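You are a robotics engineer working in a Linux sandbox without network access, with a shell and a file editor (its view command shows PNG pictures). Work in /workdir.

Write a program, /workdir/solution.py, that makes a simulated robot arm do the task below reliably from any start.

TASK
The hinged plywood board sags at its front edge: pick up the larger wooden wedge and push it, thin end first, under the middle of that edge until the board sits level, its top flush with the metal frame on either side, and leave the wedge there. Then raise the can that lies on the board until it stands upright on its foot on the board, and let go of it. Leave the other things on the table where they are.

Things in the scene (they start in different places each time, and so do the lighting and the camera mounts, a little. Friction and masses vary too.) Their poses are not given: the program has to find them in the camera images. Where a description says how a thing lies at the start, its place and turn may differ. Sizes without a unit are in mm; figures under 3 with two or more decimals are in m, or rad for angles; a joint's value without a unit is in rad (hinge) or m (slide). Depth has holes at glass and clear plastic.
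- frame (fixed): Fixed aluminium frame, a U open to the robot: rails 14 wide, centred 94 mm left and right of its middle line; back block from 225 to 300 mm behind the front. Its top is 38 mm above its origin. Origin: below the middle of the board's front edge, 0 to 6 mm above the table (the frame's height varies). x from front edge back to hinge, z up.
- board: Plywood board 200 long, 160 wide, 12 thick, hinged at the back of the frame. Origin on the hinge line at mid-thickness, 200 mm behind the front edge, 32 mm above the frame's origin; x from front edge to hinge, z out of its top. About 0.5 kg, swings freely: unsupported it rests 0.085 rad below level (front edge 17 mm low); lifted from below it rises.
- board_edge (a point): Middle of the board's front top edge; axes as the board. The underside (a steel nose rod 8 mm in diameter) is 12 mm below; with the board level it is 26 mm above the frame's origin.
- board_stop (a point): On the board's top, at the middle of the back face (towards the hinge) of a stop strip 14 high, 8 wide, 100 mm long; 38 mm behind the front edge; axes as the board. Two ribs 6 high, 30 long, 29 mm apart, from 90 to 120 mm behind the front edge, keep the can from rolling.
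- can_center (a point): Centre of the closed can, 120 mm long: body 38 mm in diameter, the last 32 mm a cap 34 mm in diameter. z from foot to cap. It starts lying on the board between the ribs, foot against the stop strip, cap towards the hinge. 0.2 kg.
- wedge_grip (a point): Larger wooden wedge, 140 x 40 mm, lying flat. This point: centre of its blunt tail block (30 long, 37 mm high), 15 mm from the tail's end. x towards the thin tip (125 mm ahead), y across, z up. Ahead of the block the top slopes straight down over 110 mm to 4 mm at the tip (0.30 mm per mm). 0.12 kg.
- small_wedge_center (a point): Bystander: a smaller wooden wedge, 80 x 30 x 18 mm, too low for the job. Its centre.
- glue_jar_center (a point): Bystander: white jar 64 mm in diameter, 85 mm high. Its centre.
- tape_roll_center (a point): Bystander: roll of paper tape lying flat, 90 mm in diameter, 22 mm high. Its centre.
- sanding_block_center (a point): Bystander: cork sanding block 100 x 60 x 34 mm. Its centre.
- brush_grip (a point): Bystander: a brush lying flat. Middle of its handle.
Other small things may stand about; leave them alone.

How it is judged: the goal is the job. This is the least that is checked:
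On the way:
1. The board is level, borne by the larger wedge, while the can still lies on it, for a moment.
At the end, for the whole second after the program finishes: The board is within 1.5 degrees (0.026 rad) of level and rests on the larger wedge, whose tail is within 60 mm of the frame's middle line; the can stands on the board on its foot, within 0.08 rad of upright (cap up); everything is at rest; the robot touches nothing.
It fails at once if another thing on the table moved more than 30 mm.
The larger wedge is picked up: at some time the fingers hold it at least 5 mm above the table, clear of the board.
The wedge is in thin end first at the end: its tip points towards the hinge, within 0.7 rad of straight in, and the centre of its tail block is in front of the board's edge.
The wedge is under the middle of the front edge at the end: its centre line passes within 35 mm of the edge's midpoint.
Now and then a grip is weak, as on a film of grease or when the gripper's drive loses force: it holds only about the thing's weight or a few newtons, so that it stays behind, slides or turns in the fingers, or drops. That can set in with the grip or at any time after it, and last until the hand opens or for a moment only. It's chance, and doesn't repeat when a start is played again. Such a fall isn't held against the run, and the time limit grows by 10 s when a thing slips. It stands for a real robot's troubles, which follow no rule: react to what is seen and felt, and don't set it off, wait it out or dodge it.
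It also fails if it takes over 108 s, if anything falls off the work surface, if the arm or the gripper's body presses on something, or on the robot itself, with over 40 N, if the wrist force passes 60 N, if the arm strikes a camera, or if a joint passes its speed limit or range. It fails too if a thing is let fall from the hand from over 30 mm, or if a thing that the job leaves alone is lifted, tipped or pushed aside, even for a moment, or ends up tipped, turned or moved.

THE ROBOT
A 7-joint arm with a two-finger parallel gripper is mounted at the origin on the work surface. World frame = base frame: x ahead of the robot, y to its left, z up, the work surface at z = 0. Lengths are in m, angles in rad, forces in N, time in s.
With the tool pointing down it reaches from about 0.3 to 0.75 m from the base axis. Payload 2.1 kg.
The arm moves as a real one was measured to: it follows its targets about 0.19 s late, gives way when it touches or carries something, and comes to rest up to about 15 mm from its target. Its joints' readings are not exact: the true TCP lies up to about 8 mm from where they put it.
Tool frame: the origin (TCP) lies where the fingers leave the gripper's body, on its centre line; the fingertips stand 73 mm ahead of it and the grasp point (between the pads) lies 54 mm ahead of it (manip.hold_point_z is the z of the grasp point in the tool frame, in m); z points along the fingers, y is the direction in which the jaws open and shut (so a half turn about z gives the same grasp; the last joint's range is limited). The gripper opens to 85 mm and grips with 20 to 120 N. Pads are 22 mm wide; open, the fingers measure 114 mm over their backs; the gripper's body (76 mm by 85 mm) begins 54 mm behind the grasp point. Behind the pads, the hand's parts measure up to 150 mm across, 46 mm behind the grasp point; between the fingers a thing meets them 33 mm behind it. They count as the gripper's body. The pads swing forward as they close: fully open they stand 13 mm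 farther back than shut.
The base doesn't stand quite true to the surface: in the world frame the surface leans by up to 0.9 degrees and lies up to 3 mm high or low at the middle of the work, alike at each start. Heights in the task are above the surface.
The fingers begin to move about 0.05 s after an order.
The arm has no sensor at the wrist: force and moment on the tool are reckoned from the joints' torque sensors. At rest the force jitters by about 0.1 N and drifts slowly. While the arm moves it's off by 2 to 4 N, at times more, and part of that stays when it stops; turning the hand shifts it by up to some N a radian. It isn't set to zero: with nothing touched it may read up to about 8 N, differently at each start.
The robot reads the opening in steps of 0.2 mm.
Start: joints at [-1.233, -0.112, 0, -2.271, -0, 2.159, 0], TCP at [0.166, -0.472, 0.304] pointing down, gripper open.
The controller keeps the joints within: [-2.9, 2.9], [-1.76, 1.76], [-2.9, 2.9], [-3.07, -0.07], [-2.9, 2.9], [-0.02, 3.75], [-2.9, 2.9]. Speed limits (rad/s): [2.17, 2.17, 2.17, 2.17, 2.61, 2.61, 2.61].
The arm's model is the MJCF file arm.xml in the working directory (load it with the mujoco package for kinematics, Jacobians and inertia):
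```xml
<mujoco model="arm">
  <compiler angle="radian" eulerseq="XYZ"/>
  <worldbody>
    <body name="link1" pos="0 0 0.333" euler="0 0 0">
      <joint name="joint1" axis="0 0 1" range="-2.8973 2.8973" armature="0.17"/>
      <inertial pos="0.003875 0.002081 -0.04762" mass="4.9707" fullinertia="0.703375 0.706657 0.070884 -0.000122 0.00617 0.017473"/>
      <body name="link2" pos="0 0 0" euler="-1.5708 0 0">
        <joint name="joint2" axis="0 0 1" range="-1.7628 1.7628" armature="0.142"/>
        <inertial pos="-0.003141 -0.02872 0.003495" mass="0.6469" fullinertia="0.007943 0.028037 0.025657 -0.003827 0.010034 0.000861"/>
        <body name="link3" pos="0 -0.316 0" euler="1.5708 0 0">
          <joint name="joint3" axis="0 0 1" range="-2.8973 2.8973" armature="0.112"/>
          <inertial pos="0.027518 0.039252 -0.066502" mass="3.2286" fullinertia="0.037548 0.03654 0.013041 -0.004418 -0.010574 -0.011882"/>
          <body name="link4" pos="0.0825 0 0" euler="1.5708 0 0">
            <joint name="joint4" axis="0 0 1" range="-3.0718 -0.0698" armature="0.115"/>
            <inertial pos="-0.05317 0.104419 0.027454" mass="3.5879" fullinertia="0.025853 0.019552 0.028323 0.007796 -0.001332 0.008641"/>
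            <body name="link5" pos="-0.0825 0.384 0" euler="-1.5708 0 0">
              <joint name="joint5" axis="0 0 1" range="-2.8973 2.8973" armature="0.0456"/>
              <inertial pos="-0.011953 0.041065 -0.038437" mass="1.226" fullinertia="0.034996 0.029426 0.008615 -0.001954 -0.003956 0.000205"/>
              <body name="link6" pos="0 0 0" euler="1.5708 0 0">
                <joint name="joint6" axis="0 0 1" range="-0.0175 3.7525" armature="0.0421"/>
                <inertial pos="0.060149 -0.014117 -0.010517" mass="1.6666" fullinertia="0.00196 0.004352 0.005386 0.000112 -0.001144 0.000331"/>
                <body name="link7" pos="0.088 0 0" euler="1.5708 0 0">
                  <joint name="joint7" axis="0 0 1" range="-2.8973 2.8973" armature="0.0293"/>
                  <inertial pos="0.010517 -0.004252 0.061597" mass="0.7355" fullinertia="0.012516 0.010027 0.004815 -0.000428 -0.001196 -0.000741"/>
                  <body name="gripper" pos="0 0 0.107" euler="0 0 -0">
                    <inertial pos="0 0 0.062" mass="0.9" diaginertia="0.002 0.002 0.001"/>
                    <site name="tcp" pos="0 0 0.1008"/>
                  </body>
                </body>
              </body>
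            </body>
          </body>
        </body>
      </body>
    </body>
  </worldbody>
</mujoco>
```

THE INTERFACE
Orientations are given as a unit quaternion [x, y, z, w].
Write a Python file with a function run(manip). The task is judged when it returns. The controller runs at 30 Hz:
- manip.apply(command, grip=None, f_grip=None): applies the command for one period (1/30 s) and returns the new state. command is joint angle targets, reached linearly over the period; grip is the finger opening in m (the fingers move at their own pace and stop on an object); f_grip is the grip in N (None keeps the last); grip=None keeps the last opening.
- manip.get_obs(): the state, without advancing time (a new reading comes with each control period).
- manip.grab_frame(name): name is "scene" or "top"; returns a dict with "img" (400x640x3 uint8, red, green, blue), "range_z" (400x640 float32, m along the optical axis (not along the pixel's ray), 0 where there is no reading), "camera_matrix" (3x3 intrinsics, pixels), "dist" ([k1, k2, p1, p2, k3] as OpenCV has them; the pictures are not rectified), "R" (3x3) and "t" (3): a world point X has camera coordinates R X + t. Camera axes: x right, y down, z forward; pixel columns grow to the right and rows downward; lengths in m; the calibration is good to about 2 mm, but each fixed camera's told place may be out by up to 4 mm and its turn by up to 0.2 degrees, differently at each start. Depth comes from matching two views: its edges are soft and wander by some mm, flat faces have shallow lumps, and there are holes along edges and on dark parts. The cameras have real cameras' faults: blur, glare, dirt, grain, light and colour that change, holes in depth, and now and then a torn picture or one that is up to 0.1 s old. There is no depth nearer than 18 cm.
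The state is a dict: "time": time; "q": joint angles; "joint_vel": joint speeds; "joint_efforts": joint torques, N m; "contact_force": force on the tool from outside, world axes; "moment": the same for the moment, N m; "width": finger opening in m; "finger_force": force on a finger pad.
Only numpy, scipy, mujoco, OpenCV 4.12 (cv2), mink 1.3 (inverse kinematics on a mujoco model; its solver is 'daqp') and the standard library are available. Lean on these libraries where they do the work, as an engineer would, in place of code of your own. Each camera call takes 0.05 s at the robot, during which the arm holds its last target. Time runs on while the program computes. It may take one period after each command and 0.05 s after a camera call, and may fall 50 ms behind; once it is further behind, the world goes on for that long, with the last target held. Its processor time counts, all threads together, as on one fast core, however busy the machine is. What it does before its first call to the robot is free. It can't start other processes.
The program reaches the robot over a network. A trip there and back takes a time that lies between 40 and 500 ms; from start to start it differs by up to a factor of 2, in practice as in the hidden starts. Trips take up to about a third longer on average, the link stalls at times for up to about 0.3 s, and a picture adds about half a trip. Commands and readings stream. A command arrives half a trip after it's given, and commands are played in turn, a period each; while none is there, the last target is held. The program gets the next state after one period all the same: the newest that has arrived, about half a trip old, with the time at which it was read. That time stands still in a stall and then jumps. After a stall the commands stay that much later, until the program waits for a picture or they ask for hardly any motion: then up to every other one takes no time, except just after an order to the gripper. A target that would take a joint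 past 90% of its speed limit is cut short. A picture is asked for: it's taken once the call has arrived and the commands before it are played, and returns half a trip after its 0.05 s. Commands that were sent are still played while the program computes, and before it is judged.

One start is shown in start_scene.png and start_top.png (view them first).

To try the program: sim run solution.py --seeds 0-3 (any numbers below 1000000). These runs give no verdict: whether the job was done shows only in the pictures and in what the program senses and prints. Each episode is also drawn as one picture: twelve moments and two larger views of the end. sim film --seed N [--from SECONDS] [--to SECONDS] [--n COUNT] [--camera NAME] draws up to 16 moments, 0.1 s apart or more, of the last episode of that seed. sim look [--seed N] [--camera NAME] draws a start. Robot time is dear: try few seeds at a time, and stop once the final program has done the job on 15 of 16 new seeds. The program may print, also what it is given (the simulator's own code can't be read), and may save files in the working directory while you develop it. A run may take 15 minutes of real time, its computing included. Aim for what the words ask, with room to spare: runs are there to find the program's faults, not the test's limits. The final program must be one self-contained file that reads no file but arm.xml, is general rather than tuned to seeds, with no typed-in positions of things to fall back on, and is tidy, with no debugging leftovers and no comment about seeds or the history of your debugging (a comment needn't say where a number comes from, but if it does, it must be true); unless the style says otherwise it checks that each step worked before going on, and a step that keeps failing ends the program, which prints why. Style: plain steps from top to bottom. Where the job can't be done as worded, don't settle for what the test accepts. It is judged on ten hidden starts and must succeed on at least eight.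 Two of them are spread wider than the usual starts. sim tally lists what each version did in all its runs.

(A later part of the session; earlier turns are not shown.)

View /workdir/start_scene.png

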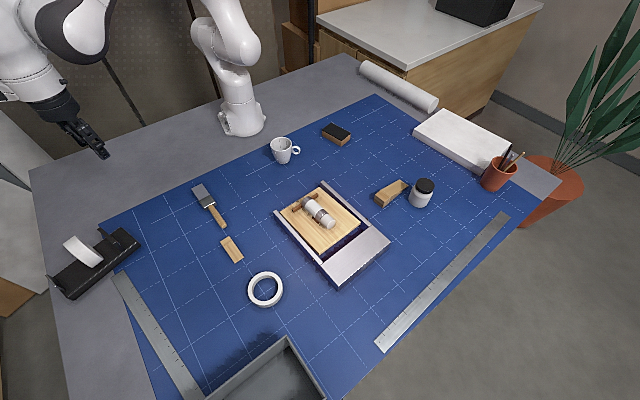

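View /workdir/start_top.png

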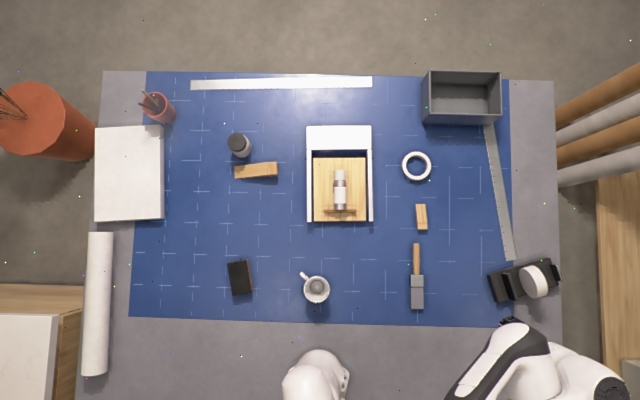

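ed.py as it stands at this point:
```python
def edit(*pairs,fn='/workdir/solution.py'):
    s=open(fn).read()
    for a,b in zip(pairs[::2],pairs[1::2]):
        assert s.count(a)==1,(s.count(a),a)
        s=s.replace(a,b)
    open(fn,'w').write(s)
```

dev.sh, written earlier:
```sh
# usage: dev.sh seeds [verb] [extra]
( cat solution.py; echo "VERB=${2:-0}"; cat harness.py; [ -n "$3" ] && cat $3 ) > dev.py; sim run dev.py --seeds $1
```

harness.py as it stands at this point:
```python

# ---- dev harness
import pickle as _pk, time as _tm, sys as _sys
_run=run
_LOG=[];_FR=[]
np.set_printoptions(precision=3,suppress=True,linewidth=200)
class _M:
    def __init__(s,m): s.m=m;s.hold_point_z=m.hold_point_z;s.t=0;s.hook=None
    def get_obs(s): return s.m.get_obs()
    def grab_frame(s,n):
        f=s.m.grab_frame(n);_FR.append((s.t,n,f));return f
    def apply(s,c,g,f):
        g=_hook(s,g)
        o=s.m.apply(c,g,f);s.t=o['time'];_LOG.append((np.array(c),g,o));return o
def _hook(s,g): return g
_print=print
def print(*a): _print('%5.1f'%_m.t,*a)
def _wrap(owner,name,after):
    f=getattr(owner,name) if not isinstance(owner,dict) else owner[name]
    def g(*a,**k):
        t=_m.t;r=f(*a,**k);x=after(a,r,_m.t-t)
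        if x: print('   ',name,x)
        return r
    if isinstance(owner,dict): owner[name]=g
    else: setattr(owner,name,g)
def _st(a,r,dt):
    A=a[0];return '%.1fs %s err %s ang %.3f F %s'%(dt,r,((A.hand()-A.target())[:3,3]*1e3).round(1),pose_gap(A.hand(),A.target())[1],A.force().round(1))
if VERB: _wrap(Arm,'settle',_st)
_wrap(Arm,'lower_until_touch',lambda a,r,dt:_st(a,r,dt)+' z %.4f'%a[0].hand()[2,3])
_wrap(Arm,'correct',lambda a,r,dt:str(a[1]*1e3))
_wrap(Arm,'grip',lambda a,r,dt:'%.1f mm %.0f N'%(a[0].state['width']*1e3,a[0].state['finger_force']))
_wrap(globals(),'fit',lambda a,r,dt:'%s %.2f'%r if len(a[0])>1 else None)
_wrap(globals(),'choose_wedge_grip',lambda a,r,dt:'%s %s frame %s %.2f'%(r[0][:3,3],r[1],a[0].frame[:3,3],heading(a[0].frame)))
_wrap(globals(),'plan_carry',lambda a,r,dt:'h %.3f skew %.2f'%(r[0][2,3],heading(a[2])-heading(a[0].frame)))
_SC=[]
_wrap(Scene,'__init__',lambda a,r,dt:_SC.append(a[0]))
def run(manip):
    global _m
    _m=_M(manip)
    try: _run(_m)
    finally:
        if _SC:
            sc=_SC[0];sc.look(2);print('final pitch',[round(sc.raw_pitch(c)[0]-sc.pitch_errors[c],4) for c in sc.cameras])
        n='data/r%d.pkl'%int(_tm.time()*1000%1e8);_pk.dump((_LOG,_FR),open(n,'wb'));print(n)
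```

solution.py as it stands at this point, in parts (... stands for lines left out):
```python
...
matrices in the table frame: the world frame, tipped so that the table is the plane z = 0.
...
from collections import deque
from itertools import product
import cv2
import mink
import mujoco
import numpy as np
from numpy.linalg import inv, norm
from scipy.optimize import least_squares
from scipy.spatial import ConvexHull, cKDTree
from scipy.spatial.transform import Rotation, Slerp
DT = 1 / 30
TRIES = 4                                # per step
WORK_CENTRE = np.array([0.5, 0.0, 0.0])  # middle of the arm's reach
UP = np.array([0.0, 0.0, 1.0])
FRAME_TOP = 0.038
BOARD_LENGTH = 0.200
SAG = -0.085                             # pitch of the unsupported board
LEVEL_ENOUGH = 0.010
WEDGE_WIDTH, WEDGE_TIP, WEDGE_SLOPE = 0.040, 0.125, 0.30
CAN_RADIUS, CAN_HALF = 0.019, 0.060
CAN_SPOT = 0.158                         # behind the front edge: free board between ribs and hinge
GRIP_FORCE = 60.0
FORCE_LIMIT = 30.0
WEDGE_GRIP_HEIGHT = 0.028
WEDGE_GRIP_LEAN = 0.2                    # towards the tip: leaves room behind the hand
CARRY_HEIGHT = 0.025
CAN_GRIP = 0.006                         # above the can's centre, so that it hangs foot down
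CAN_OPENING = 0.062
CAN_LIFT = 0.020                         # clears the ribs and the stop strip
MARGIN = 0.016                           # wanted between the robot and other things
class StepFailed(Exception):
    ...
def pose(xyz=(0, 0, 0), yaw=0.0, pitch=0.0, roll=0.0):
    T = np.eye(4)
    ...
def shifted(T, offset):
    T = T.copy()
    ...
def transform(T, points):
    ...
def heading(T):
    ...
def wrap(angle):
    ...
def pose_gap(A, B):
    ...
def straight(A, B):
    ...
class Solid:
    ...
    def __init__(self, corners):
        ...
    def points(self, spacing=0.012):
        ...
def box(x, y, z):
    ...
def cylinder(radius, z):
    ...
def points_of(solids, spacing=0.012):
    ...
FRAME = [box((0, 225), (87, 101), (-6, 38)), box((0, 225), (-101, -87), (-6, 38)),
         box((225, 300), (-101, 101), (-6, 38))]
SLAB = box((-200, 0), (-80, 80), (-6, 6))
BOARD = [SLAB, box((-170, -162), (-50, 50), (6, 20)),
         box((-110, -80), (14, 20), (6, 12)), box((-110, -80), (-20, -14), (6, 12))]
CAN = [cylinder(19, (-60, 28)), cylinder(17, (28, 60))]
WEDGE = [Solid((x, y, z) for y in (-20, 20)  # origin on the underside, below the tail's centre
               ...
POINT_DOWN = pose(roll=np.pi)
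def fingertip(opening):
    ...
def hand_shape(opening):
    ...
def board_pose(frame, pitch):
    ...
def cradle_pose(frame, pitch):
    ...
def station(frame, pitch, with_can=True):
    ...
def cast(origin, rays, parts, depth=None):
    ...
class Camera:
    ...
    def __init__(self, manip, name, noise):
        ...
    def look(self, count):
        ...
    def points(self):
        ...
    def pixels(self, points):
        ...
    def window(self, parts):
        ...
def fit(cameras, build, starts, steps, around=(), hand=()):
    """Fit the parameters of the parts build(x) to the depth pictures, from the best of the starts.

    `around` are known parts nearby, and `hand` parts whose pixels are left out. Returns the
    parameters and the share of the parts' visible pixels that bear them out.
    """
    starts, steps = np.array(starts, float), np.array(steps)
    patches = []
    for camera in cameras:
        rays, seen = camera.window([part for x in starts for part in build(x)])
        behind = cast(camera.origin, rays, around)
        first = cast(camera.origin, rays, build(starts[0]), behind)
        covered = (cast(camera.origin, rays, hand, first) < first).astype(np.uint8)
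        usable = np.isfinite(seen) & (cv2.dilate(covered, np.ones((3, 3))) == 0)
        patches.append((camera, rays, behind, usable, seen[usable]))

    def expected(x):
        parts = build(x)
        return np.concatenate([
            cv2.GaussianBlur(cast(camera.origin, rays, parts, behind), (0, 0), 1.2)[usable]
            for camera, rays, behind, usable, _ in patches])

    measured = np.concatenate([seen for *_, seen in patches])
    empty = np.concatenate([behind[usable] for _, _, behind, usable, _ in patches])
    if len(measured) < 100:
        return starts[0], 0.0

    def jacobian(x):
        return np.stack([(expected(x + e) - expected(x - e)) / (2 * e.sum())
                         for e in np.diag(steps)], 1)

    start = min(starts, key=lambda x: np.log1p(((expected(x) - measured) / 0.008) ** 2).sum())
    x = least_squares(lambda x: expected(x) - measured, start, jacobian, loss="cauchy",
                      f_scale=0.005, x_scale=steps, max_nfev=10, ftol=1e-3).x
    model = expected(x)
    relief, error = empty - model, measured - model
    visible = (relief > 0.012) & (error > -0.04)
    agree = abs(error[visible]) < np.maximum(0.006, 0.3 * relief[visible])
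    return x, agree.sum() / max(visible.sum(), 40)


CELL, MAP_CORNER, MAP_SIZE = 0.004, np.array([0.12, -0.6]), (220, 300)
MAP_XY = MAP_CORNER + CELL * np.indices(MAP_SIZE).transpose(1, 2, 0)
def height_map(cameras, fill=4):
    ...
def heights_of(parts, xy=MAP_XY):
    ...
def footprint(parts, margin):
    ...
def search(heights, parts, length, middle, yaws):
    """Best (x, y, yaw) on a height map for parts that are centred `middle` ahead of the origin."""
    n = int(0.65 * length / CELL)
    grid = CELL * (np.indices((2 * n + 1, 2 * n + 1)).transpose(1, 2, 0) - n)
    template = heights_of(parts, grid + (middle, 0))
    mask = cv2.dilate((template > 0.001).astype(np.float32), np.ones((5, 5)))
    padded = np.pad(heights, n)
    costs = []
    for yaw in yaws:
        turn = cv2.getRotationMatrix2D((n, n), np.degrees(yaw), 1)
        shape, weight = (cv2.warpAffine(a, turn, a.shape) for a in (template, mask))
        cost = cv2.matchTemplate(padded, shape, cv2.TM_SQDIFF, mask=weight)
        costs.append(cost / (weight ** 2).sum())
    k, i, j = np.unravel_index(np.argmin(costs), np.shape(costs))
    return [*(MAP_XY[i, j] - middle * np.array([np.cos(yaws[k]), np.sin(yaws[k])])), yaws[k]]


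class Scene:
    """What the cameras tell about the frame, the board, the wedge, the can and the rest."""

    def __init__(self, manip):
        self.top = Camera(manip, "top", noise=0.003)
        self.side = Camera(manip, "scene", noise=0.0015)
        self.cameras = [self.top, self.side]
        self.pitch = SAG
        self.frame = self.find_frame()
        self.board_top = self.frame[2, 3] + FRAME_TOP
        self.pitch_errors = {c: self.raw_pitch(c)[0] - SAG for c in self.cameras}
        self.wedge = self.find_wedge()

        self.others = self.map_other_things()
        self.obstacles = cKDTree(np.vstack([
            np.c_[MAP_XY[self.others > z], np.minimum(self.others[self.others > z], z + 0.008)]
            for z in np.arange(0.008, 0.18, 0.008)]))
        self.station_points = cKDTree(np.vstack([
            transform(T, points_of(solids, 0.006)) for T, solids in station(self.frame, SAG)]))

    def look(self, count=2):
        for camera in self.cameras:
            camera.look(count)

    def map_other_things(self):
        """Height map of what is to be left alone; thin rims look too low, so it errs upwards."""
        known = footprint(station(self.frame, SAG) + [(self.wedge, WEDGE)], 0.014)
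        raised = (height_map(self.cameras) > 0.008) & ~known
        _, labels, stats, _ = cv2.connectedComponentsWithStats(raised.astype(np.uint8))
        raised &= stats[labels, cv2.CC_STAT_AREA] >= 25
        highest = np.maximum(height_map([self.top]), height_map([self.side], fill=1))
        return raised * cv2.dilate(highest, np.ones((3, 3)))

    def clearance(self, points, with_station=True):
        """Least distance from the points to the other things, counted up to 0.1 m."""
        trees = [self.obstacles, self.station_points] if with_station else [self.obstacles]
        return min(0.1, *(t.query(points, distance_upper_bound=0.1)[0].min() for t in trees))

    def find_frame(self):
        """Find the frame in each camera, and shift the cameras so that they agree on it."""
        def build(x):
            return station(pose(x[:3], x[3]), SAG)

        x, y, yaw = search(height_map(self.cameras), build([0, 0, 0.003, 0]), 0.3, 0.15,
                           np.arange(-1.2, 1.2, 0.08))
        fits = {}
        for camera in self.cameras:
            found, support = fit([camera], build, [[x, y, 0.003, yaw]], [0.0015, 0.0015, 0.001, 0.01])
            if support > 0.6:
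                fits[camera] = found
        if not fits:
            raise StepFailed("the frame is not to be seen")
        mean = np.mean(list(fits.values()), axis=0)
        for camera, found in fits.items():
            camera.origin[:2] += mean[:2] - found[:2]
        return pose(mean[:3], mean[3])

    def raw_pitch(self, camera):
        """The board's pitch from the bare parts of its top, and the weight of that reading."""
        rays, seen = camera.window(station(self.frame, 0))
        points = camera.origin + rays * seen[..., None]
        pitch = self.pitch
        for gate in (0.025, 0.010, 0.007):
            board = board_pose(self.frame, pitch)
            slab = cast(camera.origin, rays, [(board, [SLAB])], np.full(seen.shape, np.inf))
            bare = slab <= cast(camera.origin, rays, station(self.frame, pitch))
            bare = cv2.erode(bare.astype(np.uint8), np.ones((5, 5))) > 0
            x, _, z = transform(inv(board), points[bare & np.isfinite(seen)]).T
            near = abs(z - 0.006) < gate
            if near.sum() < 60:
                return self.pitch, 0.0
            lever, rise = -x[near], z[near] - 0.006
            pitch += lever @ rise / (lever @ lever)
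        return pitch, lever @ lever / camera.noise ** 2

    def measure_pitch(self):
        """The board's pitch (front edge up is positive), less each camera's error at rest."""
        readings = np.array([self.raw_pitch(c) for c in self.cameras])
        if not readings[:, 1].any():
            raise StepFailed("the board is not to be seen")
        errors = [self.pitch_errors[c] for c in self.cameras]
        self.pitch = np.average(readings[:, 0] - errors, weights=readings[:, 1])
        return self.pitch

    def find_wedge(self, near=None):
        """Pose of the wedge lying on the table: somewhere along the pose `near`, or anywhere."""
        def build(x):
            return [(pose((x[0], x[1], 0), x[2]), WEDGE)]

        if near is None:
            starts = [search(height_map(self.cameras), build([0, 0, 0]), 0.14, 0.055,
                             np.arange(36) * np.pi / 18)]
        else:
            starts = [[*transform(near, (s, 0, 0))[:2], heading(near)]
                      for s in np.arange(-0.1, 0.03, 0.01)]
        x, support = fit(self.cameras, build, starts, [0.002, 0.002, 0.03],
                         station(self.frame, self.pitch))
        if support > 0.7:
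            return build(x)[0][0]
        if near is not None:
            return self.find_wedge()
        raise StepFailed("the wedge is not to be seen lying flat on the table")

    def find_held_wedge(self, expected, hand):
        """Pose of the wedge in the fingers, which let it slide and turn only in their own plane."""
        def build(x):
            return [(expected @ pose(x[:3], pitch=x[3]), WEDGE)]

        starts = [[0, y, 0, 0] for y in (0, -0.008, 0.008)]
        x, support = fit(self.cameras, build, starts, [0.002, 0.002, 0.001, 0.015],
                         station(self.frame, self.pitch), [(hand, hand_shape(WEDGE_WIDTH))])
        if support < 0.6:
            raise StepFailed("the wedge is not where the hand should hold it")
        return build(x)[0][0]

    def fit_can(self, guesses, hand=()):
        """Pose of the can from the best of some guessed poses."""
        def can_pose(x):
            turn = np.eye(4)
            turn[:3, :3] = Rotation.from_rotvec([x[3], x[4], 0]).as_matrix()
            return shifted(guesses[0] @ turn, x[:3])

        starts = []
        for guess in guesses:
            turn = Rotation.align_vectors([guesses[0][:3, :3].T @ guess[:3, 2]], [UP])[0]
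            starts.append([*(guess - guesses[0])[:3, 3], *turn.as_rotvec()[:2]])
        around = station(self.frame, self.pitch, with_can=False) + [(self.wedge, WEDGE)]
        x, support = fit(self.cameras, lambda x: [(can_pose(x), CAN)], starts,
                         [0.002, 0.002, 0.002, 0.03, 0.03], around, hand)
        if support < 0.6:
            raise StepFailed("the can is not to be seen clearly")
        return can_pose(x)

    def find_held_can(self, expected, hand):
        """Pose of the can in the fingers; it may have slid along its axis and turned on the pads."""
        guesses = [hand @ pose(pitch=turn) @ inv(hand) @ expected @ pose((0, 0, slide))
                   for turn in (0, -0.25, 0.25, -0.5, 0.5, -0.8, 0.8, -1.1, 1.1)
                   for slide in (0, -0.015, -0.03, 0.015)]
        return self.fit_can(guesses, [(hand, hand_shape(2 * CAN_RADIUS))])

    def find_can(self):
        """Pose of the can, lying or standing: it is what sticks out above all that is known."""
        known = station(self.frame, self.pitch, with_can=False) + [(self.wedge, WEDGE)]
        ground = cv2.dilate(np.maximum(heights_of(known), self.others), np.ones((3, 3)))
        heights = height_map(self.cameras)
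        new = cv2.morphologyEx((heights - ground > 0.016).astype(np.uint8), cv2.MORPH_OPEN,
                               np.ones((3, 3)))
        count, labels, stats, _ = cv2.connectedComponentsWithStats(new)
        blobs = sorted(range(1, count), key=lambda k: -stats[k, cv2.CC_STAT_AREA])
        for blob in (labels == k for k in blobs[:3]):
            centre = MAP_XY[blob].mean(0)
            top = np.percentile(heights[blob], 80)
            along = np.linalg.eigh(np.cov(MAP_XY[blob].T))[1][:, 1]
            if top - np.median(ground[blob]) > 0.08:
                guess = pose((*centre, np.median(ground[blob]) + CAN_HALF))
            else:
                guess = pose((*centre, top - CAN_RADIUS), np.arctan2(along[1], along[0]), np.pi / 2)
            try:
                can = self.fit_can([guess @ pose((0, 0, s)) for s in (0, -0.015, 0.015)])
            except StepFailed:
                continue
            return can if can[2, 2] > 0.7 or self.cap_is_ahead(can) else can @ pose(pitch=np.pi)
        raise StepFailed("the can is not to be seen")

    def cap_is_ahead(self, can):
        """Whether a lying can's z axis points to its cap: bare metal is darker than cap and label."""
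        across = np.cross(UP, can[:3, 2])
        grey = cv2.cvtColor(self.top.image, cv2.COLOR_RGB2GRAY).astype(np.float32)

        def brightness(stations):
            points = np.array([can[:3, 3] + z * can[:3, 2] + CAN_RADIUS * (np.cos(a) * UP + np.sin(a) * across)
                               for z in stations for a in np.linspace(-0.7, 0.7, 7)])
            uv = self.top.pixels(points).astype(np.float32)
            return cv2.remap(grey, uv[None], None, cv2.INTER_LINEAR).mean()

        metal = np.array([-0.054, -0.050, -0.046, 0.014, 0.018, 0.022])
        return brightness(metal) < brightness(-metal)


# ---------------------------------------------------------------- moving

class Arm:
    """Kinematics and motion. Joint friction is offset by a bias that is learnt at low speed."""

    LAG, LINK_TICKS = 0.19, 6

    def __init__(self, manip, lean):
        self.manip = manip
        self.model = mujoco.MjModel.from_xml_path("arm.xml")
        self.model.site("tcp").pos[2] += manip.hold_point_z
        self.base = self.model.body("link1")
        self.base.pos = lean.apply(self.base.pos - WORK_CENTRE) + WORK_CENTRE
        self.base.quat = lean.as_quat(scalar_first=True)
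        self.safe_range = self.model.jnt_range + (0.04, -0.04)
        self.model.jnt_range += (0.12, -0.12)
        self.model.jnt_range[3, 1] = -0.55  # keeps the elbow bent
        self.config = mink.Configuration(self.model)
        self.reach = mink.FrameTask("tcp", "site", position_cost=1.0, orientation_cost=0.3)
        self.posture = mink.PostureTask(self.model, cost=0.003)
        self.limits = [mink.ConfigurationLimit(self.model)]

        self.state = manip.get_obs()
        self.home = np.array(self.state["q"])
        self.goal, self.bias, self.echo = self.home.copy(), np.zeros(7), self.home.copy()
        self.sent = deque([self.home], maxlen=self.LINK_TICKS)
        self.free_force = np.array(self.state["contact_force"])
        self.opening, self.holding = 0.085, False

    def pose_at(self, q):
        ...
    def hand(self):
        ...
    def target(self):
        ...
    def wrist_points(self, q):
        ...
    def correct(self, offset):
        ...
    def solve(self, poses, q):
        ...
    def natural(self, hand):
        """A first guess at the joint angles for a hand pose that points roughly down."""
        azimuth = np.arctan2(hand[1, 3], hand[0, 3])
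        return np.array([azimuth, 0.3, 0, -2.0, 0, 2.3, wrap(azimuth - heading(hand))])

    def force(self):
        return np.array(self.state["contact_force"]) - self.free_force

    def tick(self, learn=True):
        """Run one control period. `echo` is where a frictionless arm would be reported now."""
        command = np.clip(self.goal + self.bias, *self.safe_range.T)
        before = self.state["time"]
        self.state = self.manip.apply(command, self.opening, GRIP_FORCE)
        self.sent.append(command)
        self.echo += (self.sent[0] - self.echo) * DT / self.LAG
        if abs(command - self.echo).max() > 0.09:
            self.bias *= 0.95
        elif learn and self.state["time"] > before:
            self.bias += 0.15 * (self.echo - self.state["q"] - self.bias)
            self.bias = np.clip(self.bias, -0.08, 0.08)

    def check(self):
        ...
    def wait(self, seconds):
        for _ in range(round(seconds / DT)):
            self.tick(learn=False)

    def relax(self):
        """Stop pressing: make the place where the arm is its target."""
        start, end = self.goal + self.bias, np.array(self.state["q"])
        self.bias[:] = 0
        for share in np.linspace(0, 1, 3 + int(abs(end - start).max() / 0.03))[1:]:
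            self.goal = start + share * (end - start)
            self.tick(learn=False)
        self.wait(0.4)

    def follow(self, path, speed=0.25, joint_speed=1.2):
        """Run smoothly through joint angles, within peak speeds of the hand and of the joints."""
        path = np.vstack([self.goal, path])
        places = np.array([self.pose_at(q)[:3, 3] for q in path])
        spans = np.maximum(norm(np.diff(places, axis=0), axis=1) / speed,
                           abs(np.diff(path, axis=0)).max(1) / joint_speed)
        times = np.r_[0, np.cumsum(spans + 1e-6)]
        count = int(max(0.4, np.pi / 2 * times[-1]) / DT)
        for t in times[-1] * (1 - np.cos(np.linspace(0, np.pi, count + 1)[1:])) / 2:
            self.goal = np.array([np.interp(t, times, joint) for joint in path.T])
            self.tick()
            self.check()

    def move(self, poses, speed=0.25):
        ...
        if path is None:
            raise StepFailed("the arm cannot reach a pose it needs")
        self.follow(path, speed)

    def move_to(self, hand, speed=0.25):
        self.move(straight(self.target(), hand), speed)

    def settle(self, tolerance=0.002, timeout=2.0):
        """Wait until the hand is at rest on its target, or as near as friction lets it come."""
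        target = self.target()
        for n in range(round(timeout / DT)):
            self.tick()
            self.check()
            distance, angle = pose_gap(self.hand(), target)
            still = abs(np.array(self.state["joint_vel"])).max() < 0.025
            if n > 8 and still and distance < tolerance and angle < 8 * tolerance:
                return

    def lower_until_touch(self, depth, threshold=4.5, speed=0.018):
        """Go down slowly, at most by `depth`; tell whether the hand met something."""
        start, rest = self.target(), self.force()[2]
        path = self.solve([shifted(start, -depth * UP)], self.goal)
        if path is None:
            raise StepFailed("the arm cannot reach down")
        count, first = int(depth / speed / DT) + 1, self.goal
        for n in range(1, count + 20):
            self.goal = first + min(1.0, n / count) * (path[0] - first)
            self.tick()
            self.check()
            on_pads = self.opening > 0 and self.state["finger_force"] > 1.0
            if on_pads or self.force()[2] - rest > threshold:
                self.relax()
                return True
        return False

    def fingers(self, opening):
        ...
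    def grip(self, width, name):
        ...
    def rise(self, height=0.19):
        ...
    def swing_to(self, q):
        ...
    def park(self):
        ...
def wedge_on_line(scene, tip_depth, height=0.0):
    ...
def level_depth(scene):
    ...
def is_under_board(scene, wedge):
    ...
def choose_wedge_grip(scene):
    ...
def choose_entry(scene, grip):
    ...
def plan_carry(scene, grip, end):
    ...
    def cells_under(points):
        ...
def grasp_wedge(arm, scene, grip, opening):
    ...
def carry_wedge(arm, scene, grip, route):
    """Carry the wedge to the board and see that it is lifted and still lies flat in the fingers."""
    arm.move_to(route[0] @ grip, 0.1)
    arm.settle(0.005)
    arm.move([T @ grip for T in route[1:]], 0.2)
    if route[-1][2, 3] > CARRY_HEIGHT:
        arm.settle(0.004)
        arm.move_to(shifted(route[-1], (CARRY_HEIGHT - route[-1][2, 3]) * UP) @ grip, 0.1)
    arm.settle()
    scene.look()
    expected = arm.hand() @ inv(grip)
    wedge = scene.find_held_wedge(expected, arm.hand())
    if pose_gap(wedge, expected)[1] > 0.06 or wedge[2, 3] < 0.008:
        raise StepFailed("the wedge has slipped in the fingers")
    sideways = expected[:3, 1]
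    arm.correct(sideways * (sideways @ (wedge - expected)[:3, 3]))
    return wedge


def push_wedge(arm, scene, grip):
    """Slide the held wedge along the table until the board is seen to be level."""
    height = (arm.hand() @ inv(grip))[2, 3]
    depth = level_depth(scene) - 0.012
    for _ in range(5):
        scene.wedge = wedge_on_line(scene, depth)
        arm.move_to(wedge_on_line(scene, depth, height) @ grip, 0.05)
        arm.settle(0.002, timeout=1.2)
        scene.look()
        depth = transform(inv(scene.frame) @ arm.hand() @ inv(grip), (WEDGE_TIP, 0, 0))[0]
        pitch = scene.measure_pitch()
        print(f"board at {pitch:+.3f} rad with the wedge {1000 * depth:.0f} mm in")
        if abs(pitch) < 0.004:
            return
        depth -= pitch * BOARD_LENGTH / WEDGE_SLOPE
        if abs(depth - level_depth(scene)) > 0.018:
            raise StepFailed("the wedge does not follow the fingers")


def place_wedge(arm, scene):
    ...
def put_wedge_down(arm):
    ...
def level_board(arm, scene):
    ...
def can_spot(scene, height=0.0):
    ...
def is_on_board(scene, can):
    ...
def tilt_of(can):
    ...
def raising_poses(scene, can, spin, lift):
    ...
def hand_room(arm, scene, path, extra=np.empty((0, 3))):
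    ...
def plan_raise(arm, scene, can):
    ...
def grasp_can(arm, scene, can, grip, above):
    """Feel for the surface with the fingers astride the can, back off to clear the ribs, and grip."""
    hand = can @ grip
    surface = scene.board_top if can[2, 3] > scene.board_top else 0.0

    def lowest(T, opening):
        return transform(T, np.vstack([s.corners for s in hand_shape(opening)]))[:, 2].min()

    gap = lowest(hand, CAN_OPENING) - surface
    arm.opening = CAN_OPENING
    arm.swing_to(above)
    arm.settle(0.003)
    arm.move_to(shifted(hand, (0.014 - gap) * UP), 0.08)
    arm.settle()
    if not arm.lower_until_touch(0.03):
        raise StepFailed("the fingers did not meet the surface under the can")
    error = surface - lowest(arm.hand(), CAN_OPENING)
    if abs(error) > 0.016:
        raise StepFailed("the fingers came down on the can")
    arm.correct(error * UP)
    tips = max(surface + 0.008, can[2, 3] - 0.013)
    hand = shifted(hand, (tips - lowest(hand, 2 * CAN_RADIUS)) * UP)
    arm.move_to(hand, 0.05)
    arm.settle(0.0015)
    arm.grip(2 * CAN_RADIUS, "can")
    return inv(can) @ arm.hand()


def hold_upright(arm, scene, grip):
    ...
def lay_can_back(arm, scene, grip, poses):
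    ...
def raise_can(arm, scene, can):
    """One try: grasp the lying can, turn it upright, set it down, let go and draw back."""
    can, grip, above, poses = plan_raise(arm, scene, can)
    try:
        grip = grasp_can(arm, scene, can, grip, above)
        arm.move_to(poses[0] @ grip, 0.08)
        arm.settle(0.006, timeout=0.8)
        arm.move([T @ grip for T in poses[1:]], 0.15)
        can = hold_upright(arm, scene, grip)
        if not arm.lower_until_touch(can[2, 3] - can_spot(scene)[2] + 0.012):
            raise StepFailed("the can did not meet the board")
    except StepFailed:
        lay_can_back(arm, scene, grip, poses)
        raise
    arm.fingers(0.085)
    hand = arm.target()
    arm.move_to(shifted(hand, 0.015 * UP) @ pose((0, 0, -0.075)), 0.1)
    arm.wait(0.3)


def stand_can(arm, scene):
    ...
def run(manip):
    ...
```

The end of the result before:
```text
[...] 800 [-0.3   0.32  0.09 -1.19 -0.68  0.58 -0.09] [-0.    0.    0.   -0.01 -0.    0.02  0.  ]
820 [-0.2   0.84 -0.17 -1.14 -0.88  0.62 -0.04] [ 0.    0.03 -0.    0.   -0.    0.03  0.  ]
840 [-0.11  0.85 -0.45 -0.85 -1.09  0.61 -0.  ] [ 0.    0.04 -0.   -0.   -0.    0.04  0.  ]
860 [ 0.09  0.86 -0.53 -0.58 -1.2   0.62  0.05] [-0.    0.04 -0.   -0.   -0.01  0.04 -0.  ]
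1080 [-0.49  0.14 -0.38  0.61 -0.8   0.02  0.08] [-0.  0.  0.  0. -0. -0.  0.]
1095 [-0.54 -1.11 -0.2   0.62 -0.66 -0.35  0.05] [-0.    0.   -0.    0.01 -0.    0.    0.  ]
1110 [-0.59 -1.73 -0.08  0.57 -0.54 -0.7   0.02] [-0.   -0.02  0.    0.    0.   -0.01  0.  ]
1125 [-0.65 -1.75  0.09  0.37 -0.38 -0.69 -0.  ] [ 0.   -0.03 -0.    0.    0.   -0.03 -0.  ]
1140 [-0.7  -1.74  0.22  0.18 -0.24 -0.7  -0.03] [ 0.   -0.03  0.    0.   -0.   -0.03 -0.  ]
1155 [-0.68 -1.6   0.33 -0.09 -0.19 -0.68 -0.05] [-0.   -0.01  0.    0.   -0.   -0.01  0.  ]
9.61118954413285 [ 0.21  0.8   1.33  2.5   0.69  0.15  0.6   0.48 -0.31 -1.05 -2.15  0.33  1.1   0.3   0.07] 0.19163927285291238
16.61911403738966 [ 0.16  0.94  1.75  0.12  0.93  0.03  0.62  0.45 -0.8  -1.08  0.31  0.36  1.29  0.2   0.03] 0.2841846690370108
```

```bash
cd /workdir; python - <<'E'
from ed import edit
s=open('solution.py').read()
a=s.index('    def tick(self');b=s.index('    def follow(')
s=s[:a]+'''    def springs(self):
        """The controller's joint stiffness matrix at the goal, and the torques that bear 1 N."""
        self.config.update(self.goal)
        data, jacobian = self.config.data, np.zeros((6, 7))
        mujoco.mj_jacBody(self.model, data, jacobian[:3], jacobian[3:], self.model.body("gripper").id)
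        return np.diag(self.JOINT_SPRINGS) + jacobian.T * self.TOOL_SPRINGS @ jacobian, jacobian[2]

    def tick(self, goal=None):
        """Run one control period, with a target that leads the goal enough to overcome friction."""
        if goal is not None:
            self.slide = np.clip(self.slide + (goal - self.goal) / 0.002, -1, 1)
            self.trim *= np.exp(-norm(goal - self.goal) / 0.3)
            self.goal = goal
        stiffness, bearing = self.springs()
        torque = self.FRICTION * self.slide + self.trim + bearing * (2.5 if self.holding else 1.0)
        self.lead += 0.4 * (np.linalg.solve(stiffness, torque) - self.lead)
        command = np.clip(self.goal + self.lead, *self.safe_range.T)
        self.state = self.manip.apply(command, self.opening, GRIP_FORCE)

    def check(self):
        if norm(self.force()) > FORCE_LIMIT:
            self.relax()
            raise StepFailed("the hand ran into something")
        if self.holding and self.state["width"] < 0.025:
            self.holding = False
            raise StepFailed("the thing slipped out of the fingers")

    def wait(self, seconds):
        for _ in range(round(seconds / DT)):
            self.tick()

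    def relax(self):
        """Stop pressing: make the place where the arm is its goal."""
        start, end = self.goal, np.array(self.state["q"])
        self.slide[:], self.trim[:] = 0, 0
        for self.goal in np.linspace(start, end, 3 + int(abs(end - start).max() / 0.03))[1:]:
            self.tick()
        self.wait(0.4)

'''+s[b:]
a=s.index('    def settle(');b=s.index('    def lower_until')
s=s[:a]+'''    def come_to_rest(self):
        """Wait for the commands on their way to take effect and the arm to stop."""
        start = self.state["time"]
        for _ in range(45):
            self.tick()
            self.check()
            if self.state["time"] > start + 0.5 and abs(np.array(self.state["joint_vel"])).max() < 0.02:
                return

    def settle(self, tolerance=0.0025, rounds=2):
        """Come to rest, and nudge the joints until the hand is on its goal."""
        self.come_to_rest()
        for _ in range(rounds):
            distance, angle = pose_gap(self.hand(), self.target())
            if distance < tolerance and angle < 8 * tolerance:
                return
            error = self.goal - self.state["q"]
            self.slide = np.clip(self.slide + error / 0.004, -1, 1)
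            self.trim = np.clip(self.trim + 0.8 * self.springs()[0] @ error, -3, 3)
            self.come_to_rest()

'''+s[b:]
open('solution.py','w').write(s)
edit('''Joint friction is offset by a bias that is learnt at low speed."""

    LAG, LINK_TICKS = 0.19, 6
''','''The arm acts like springs to its target, against joint friction."""

    JOINT_SPRINGS = np.array([40, 30, 50, 25, 35, 25, 10.0])     # N m / rad
    TOOL_SPRINGS = np.array([400, 400, 400, 15, 15, 15.0])       # N / m and N m / rad
    FRICTION = np.array([0.55, 1.15, 0.4, 0.9, 1.0, 0.58, 0.28])  # N m
''','''        self.goal, self.bias, self.echo = self.home.copy(), np.zeros(7), self.home.copy()
        self.sent = deque([self.home], maxlen=self.LINK_TICKS)
''','''        self.goal = self.home.copy()
        self.slide = np.zeros(7)  # which way each joint is being pushed through its friction
        self.trim = np.zeros(7)   # torque that makes up for what the model misses here
        self.lead = np.zeros(7)
''','''            self.goal = np.array([np.interp(t, times, joint) for joint in path.T])
            self.tick()
''','''            self.tick(np.array([np.interp(t, times, joint) for joint in path.T]))
''','''            self.goal = first + min(1.0, n / count) * (path[0] - first)
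            self.tick()
''','''            self.tick(first + min(1.0, n / count) * (path[0] - first))
''','self.tick(learn=False)','self.tick()','arm.settle(0.002, timeout=1.2)','arm.settle(rounds=1)','arm.settle(0.006, timeout=0.8)','arm.come_to_rest()',
'''    x = least_squares(lambda x: expected(x) - measured, start, jacobian, loss="cauchy",
                      f_scale=0.005, x_scale=steps, max_nfev=10, ftol=1e-3).x
''','''    x = start + least_squares(lambda d: expected(start + d) - measured, np.zeros(len(start)),
                              lambda d: jacobian(start + d), loss="cauchy", f_scale=0.005,
                              x_scale=3 * steps, max_nfev=10, ftol=1e-3).x
''','''    arm.move_to(route[0] @ grip, 0.1)
    arm.settle(0.005)''','''    arm.move_to(route[0] @ grip, 0.1)
    arm.come_to_rest()''','arm.settle(0.0015)','arm.settle(0.002)')
E
cat > t3.py <<'E'
exec(open('off.py').read().split('for fn in')[0])
m=M(pickle.load(open('data/s214799961.pkl','rb')));sc=Scene(m);g,o=choose_wedge_grip(sc)
body = np.vstack([points_of(WEDGE), transform(g, points_of(hand_shape(0.062)))])
for skew in(0,.15,.3,.45,.6,-.15,-.3,-.45,-.6):
    T=shifted(sc.frame @ pose((-0.02 - 0.02 * abs(skew), 0, 0), skew)@ pose((-WEDGE_TIP, 0, 0)), -sc.frame[2, 3] * UP)
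    d,i=sc.obstacles.query(transform(T,body));k=d.argmin();print(skew,d[k],body[k],sc.obstacles.data[i[k]])
E
python t3.py;  bash dev.sh 2-3 1
```

```text
0 0.009966730493043578 [-0.013  0.038  0.017] [0.308 0.064 0.016]
0.15 0.005517515579240022 [-0.014  0.045  0.057] [0.304 0.052 0.057]
0.3 0.007165441089688893 [-0.014  0.045  0.057] [0.3   0.024 0.056]
0.45 0.003911550565287492 [-0.007  0.064  0.065] [0.3   0.024 0.064]
0.6 0.0026062232001289047 [-0.007  0.064  0.065] [0.3   0.004 0.064]
-0.15 0.009219508065357592 [-0.015  0.01   0.018] [0.308 0.06  0.016]
-0.3 0.005883830719182278 [-0.014 -0.045  0.057] [0.3   0.024 0.056]
-0.45 0.0020064162861954896 [-0.013 -0.031  0.017] [0.308 0.06  0.016]
-0.6 0.001298798623833072 [-0.013 -0.045  0.017] [0.304 0.068 0.016]
seed 2: stopped at 93.96 s: the program stopped with an error, or used up its computing time (93.96 s, 0.91 s of it while the program computed)
  peaks (forces smoothed over 0.04 s; joint_speed as a share of its limit): {'wrist_N': 8.68, 'joint_speed': 0.66}
  printed:
    Traceback (most recent call last):
      File "/workdir/dev.py", line 1145, in run
        n='data/r%d.pkl'%int(_tm.time()*1000%1e8);_pk.dump((_LOG,_FR),open(n,'wb'));print(n)
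                                                  ~~~~~~~~^^^^^^^^^^^^^^^^^^^^^^^^^
    OSError: [Errno 27] File too large
      0.0     fit [0.446 0.424 6.047] 0.92
      0.0     choose_wedge_grip [0.    0.    0.028] 0.075 frame [0.558 0.016 0.004] -0.23
      0.0     plan_carry h 0.025 skew 0.00
      8.1     settle 2.2s None err [ 0.1 -1.3  1. ] ang 0.002 F [-0.5  1.   0.6]
     10.7     settle 1.0s None err [ 2.1 -0.5  0.2] ang 0.002 F [ 0.6 -0.1 -1.1]
     11.3     grip 39.3 mm 60 N
     16.4     settle 1.1s None err [ 1.4 -0.3 -0.2] ang 0.003 F [ 0.2  1.6 -1. ]
     16.4     fit [-0.004  0.005 -0.001  0.071] 0.94
     16.4 wedge: the wedge has slipped in the fingers
     20.0     lower_until_touch 1.4s False err [ 5.2 -0.3  5.3] ang 0.014 F [-1.1  1.   2.9] z 0.0333
     23.7     fit [ 0.346  0.45  -0.28 ] 0.00
     23.7     fit [0.424 0.054 6.043] 0.95
     23.7     choose_wedge_grip [0.    0.    0.028] 0.075 frame [0.558 0.016 0.004] -0.23
     23.7     plan_carry h 0.025 skew 0.00
     29.7     settle 2.3s None err [-0.9 -1.8  0.2] ang 0.003 F [0.9 0.2 0.7]
     33.3     settle 2.0s None err [-0.   1.3  0.9] ang 0.002 F [-1.5  0.1 -0.4]
     34.0     grip 39.5 mm 60 N
     36.8     settle 1.3s None err [ 1.8  0.7 -0.2] ang 0.002 F [-0.9  1.  -1.6]
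     36.8     fit [-0.005  0.006 -0.002  0.121] 0.92
     36.8 wedge: the wedge has slipped in the fingers
     40.5     lower_until_touch 1.5s False err [ 8.2 -0.7 11.3] ang 0.025 F [-2.5 -0.2  7.6] z 0.0393
     43.8     fit [ 0.43   0.055 -0.25 ] 0.95
     43.8     choose_wedge_grip [0.    0.    0.028] 0.075 frame [0.558 0.016 0.004] -0.23
     43.8     plan_carry h 0.025 skew 0.00
     49.7     settle 2.2s None err [-0.9 -1.9  0.2] ang 0.003 F [ 0.7  1.2 -0.6]
     53.1     settle 1.9s None err [-0.1  0.9  0.8] ang 0.002 F [ 0.2  0.  -0.5]
     53.7     grip 39.5 mm 59 N
     56.3     settle 1.1s None err [ 2.1 -1.2 -0. ] ang 0.006 F [-0.1  0.8 -1.2]
     56.3     fit [-0.001  0.003  0.     0.029] 0.89
     56.3     correct [ 0.709  3.081 -0.005]
     60.3     lower_until_touch 4.0s True err [0.6 0.3 0. ] ang 0.002 F [-0.4  0.1 -0.5] z 0.0294
     64.6     settle 1.2s None err [-2.6  1.7  0.6] ang 0.009 F [-2.7  0.5  0.4]
     64.6 board at -0.021 rad with the wedge 75 mm in
     67.7     settle 1.1s None err [-1.6  0.9  0.7] ang 0.006 F [-3.4  2.4  0.3]
     67.7 board at -0.002 rad with the wedge 87 mm in
     71.0 board at -0.003 rad on the released wedge
     71.0     fit [ 0.001  0.    -0.    -0.003  0.005] 0.91
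     74.7     settle 0.9s None err [ 1.5 -1.4  0.3] ang 0.010 F [-1.   1.4 -0. ]
     76.9     settle 1.0s None err [ 1.4 -1.2 -1.4] ang 0.007 F [-0.2  0.8  0.4]
     78.5     lower_until_touch 1.6s True err [ 0.  0. -0.] ang 0.000 F [0.1 0.2 3. ] z 0.0613
     78.5     correct [-0.   -0.   -2.32]
     79.4     settle 0.5s None err [ 1.7  0.  -0.4] ang 0.006 F [-0.1  1.4 -1.2]
     80.0     grip 36.1 mm 62 N
     84.9     settle 0.7s None err [ 0.8  0.1 -2.1] ang 0.012 F [-0.6  1.  -3.1]
     84.9     fit [-0.005  0.002 -0.003 -0.021 -0.032] 0.79
     84.9 can held 0.038 rad from upright, 5 mm from its place
     88.3     lower_until_touch 3.5s True err [ 0.9 -0.2  0.1] ang 0.002 F [-0.8  0.9  2. ] z 0.1138
     90.7     fit [-0.005 -0.001 -0.001  0.011 -0.005] 0.87
     90.7 the can stands on the board, seen 0.012 rad from upright
     90.7 done
     90.7 final pitch [np.float64(-0.0036), np.float64(-0.0016)]
seed 3: stopped at 54.81 s: the program stopped with an error, or used up its computing time (54.81 s, 0.86 s of it while the program computed)
  peaks (forces smoothed over 0.04 s; joint_speed as a share of its limit): {'wrist_N': 7.7, 'joint_speed': 0.6}
  printed:
    Traceback (most recent call last):
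      File "/workdir/dev.py", line 1145, in run
        n='data/r%d.pkl'%int(_tm.time()*1000%1e8);_pk.dump((_LOG,_FR),open(n,'wb'));print(n)
                                                  ~~~~~~~~^^^^^^^^^^^^^^^^^^^^^^^^^
    OSError: [Errno 27] File too large
      0.0     fit [ 0.449 -0.335  1.296] 0.92
      0.0     choose_wedge_grip [0.    0.    0.028] 0.075 frame [0.478 0.035 0.004] 0.05
      0.0     plan_carry h 0.045 skew 0.00
      7.2     settle 2.1s None err [-0.9  1.   0.3] ang 0.003 F [-1.4 -2.2 -0.4]
      9.2     settle 0.5s None err [ 1.7 -0.3 -1. ] ang 0.003 F [-2.2 -0.6 -1.2]
      9.9     grip 39.3 mm 61 N
     14.8     settle 0.5s None err [ 3.  -0.6  0.4] ang 0.010 F [-3.4 -0.6 -3.9]
     16.0     settle 0.8s None err [ 0.   0.9 -2.1] ang 0.005 F [ 0.4 -1.6 -0.9]
     16.0     fit [-0.007  0.    -0.001  0.036] 0.93
     16.0     correct [-0.027  0.498  0.002]
     19.7     lower_until_touch 3.7s True err [ 1.4 -0.1  0.2] ang 0.004 F [-1.2 -1.5 -0.8] z 0.0319
     23.8     settle 1.1s None err [-2.2 -0.4  0.2] ang 0.008 F [-4.3  0.2  0.2]
     23.8 board at -0.023 rad with the wedge 74 mm in
     26.1     settle 0.5s None err [-1.5 -0.3  0.3] ang 0.005 F [-4.3 -0.4 -1.2]
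     26.1 board at -0.005 rad with the wedge 88 mm in
     28.4     settle 0.5s None err [-1.5 -0.3  0.3] ang 0.005 F [-4.3 -0.7 -1.2]
     28.4 board at -0.003 rad with the wedge 89 mm in
     31.3 board at -0.003 rad on the released wedge
     31.3     fit [ 0.001 -0.    -0.001  0.    -0.005] 0.89
     35.2     settle 1.6s None err [0.8 0.1 0.3] ang 0.003 F [-0.2  0.  -2.5]
     36.9     settle 0.5s None err [-0.3 -0.2 -0.7] ang 0.004 F [-0.8 -0.8 -1.1]
     38.6     lower_until_touch 1.7s True err [ 0.   0.  -0.1] ang 0.000 F [-2.4 -1.2  4.4] z 0.0610
     38.6     correct [-0.    -0.    -2.571]
     40.0     settle 1.0s None err [ 1.1 -0.   0.3] ang 0.004 F [-1.6 -0.4 -0.6]
     40.6     grip 36.1 mm 63 N
     46.1     settle 1.1s None err [ 1.4 -0.1 -0.7] ang 0.002 F [-1.1 -0.7 -5.7]
     46.1     fit [-0.007  0.002  0.    -0.024 -0.011] 0.79
     46.1 can held 0.028 rad from upright, 6 mm from its place
     49.6     lower_until_touch 3.5s True err [ 0.7 -0.2 -0.7] ang 0.003 F [ 0.2 -1.  -1. ] z 0.1095
     51.9     fit [-0.008  0.001  0.001  0.006 -0.015] 0.76
     51.9 the can stands on the board, seen 0.016 rad from upright
     51.9 done
     51.9 final pitch [np.float64(-0.0042), np.float64(-0.0027)]
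seed 2 drawn, picture: /workdir/pics/film_13_2.png
seed 3 drawn, picture: /workdir/pics/film_13_3.png
2 run
```

```bash
cd /workdir; rm data/r*.pkl; sed -i "s/_FR.append((s.t,n,f));/_FR.append((s.t,n,(f['range_z']*2e4).clip(0,65000).astype('u2'),cv2.imencode('.jpg',f['img'][...,::-1])[1]));/" harness.py; sim film --seed 2 --from 33.4 --to 37.9 --n 16; sim film --seed 2 --from 33.4 --to 37.9 --n 4 --camera top
```

```text
picture: /workdir/pics/part_0_2.png
picture: /workdir/pics/part_1_2.png
```

View /workdir/pics/part_0_2.png

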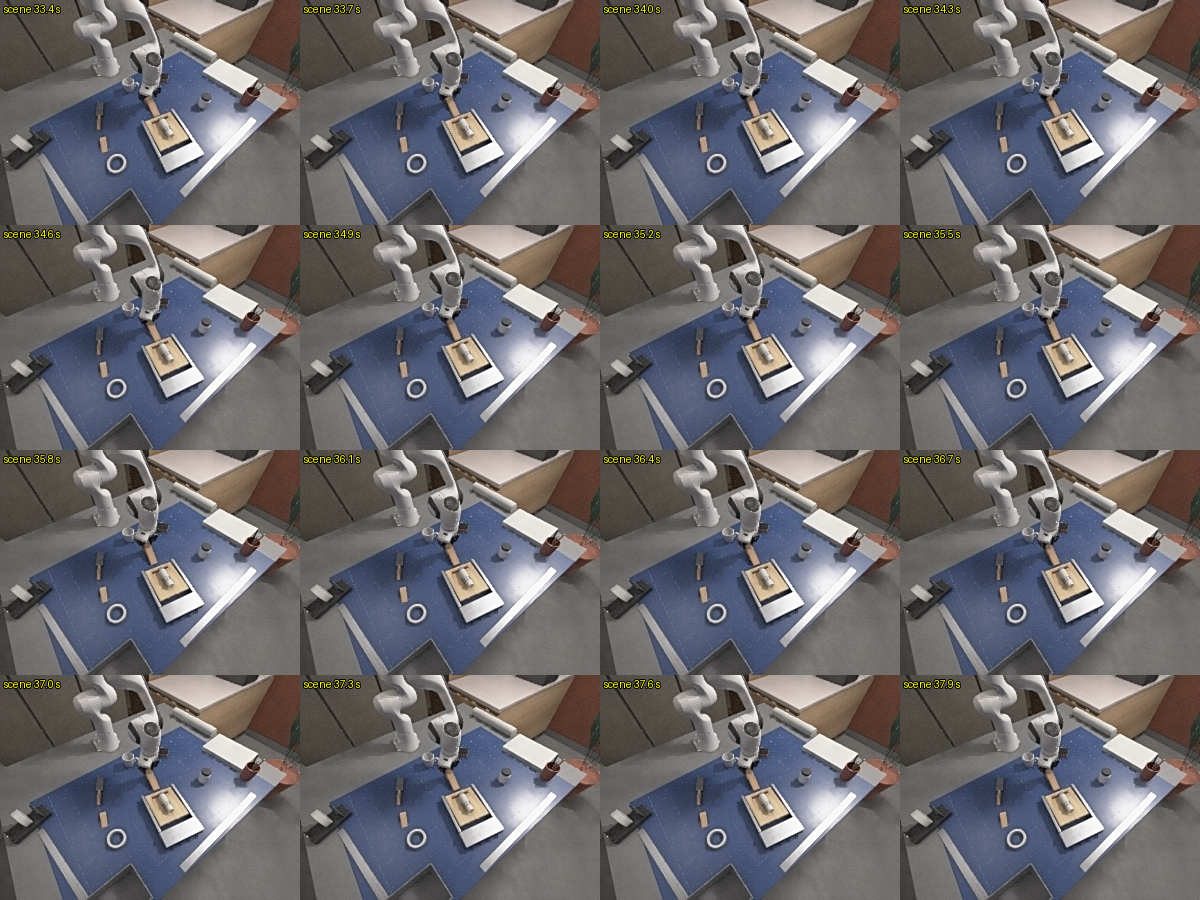

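```bash
cd /workdir; cat > x1.py <<'E'
def _run(manip):
    global GRIP_FORCE
    scene = Scene(manip)
    arm = Arm(manip, Rotation.concatenate([c.lean for c in scene.cameras]).mean())
    grip,op=choose_wedge_grip(scene);entry=choose_entry(scene,grip);route=plan_carry(scene,grip,entry)
    grasp_wedge(arm,scene,grip,op)
    def meas(tag):
        scene.side.look(2);e=arm.hand()@inv(grip);print(tag,arm.state['width'],arm.state['finger_force']);scene.find_held_wedge(e,arm.hand())
    arm.move_to(route[0]@grip,.1);arm.come_to_rest();arm.move([T@grip for T in route[1:]],.2);arm.settle();scene.top.look(1)
    meas('carried');arm.wait(3);meas('+3')
    for F,h,lean in((60,.028,.2),(110,.028,.2),(60,.024,.2),(110,.024,.2),(60,.028,0),(60,.028,.2)):
        arm.move_to(shifted(entry,.002*UP)@grip,.05);arm.come_to_rest();arm.fingers(.066)
        grip=pose((0,0,h),pitch=lean)@POINT_DOWN;GRIP_FORCE=F
        arm.move_to(entry@grip,.05);arm.settle();arm.grip(.04,'w');meas('gripped %s'%((F,h,lean),))
        arm.move_to(shifted(entry,.025*UP)@grip,.1);arm.come_to_rest();meas('lifted');arm.wait(2);meas('+2')
E
bash dev.sh 2 0 x1.py
```

```text
seed 2: ran (82.23 s, 1.26 s of it while the program computed)
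  peaks (forces smoothed over 0.04 s; joint_speed as a share of its limit): {'wrist_N': 8.3, 'joint_speed': 0.56}
  printed:
      0.0     fit [0.446 0.424 6.047] 0.92
      0.0     choose_wedge_grip [0.    0.    0.028] 0.075 frame [0.558 0.016 0.004] -0.23
      0.0     plan_carry h 0.025 skew 0.00
     11.9     grip 39.3 mm 60 N
     17.0 carried 0.03927 59.89894688129425
     17.0     fit [-0.003  0.004 -0.    -0.003] 0.90
     21.3 +3 0.03927 59.90180253982544
     21.3     fit [-0.002  0.004  0.001  0.022] 0.92
     25.4     grip 39.3 mm 60 N
     25.4 gripped (60, 0.028, 0.2) 0.03927 59.627169370651245
     25.4     fit [-0.005  0.004  0.     0.005] 0.89
     27.5 lifted 0.03927 59.67252016067505
     27.5     fit [-0.003  0.003  0.001  0.018] 0.90
     30.3 +2 0.03927 59.674832224845886
     30.3     fit [-0.002  0.004  0.001  0.019] 0.91
     34.7     grip 38.5 mm 110 N
     34.7 gripped (110, 0.028, 0.2) 0.038522 109.55542491632514
     34.7     fit [-0.006  0.004 -0.    -0.018] 0.94
     36.6 lifted 0.038522 109.3387098913081
     36.6     fit [-0.003  0.003  0.002  0.046] 0.93
     39.4 +2 0.038522 109.33805958135054
     39.4     fit [-0.002  0.004  0.002  0.028] 0.88
     45.0     grip 39.5 mm 60 N
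     45.0 gripped (60, 0.024, 0.2) 0.039457 59.754655715078115
     45.0     fit [ 0.002  0.002 -0.003  0.004] 0.93
     46.9 lifted 0.039457 59.80383706279099
     46.9     fit [0.001 0.002 0.002 0.064] 0.88
     49.7 +2 0.039457 59.80134372599423
     49.7     fit [0.003 0.002 0.001 0.04 ] 0.87
     54.0     grip 38.7 mm 109 N
     54.0 gripped (110, 0.024, 0.2) 0.038709 109.39035946503282
     54.0     fit [-0.     0.002  0.001  0.016] 0.92
     55.9 lifted 0.038709 109.55135978758335
     55.9     fit [0.001 0.001 0.001 0.04 ] 0.87
     58.7 +2 0.038709 109.55039986409247
     58.7     fit [0.001 0.002 0.004 0.07 ] 0.88
     63.2     grip 39.5 mm 60 N
     63.2 gripped (60, 0.028, 0) 0.039457 59.74039535969496
     63.2     fit [ 0.006 -0.001 -0.001  0.021] 0.88
     65.1 lifted 0.039457 59.78370398283005
     65.1     fit [ 0.002 -0.001  0.001  0.034] 0.87
     67.9 +2 0.039457 59.77566330693662
     67.9     fit [ 0.003 -0.     0.     0.021] 0.85
     73.6     grip 39.1 mm 60 N
     73.6 gripped (60, 0.028, 0.2) 0.039083 59.74897172302008
     73.6     fit [ 0.001 -0.001 -0.001  0.01 ] 0.88
     75.5 lifted 0.039083 59.84407100826502
     75.5     fit [ 0.006 -0.001  0.001  0.059] 0.80
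     78.3 +2 0.039083 59.836875814944506
     78.3     fit [ 0.007 -0.002  0.001  0.039] 0.83
     78.3 final pitch [np.float64(-0.0824), np.float64(-0.0828)]
     78.3 data/r16896697.pkl
seed 2 drawn, picture: /workdir/pics/film_14_2.png
1 run
```

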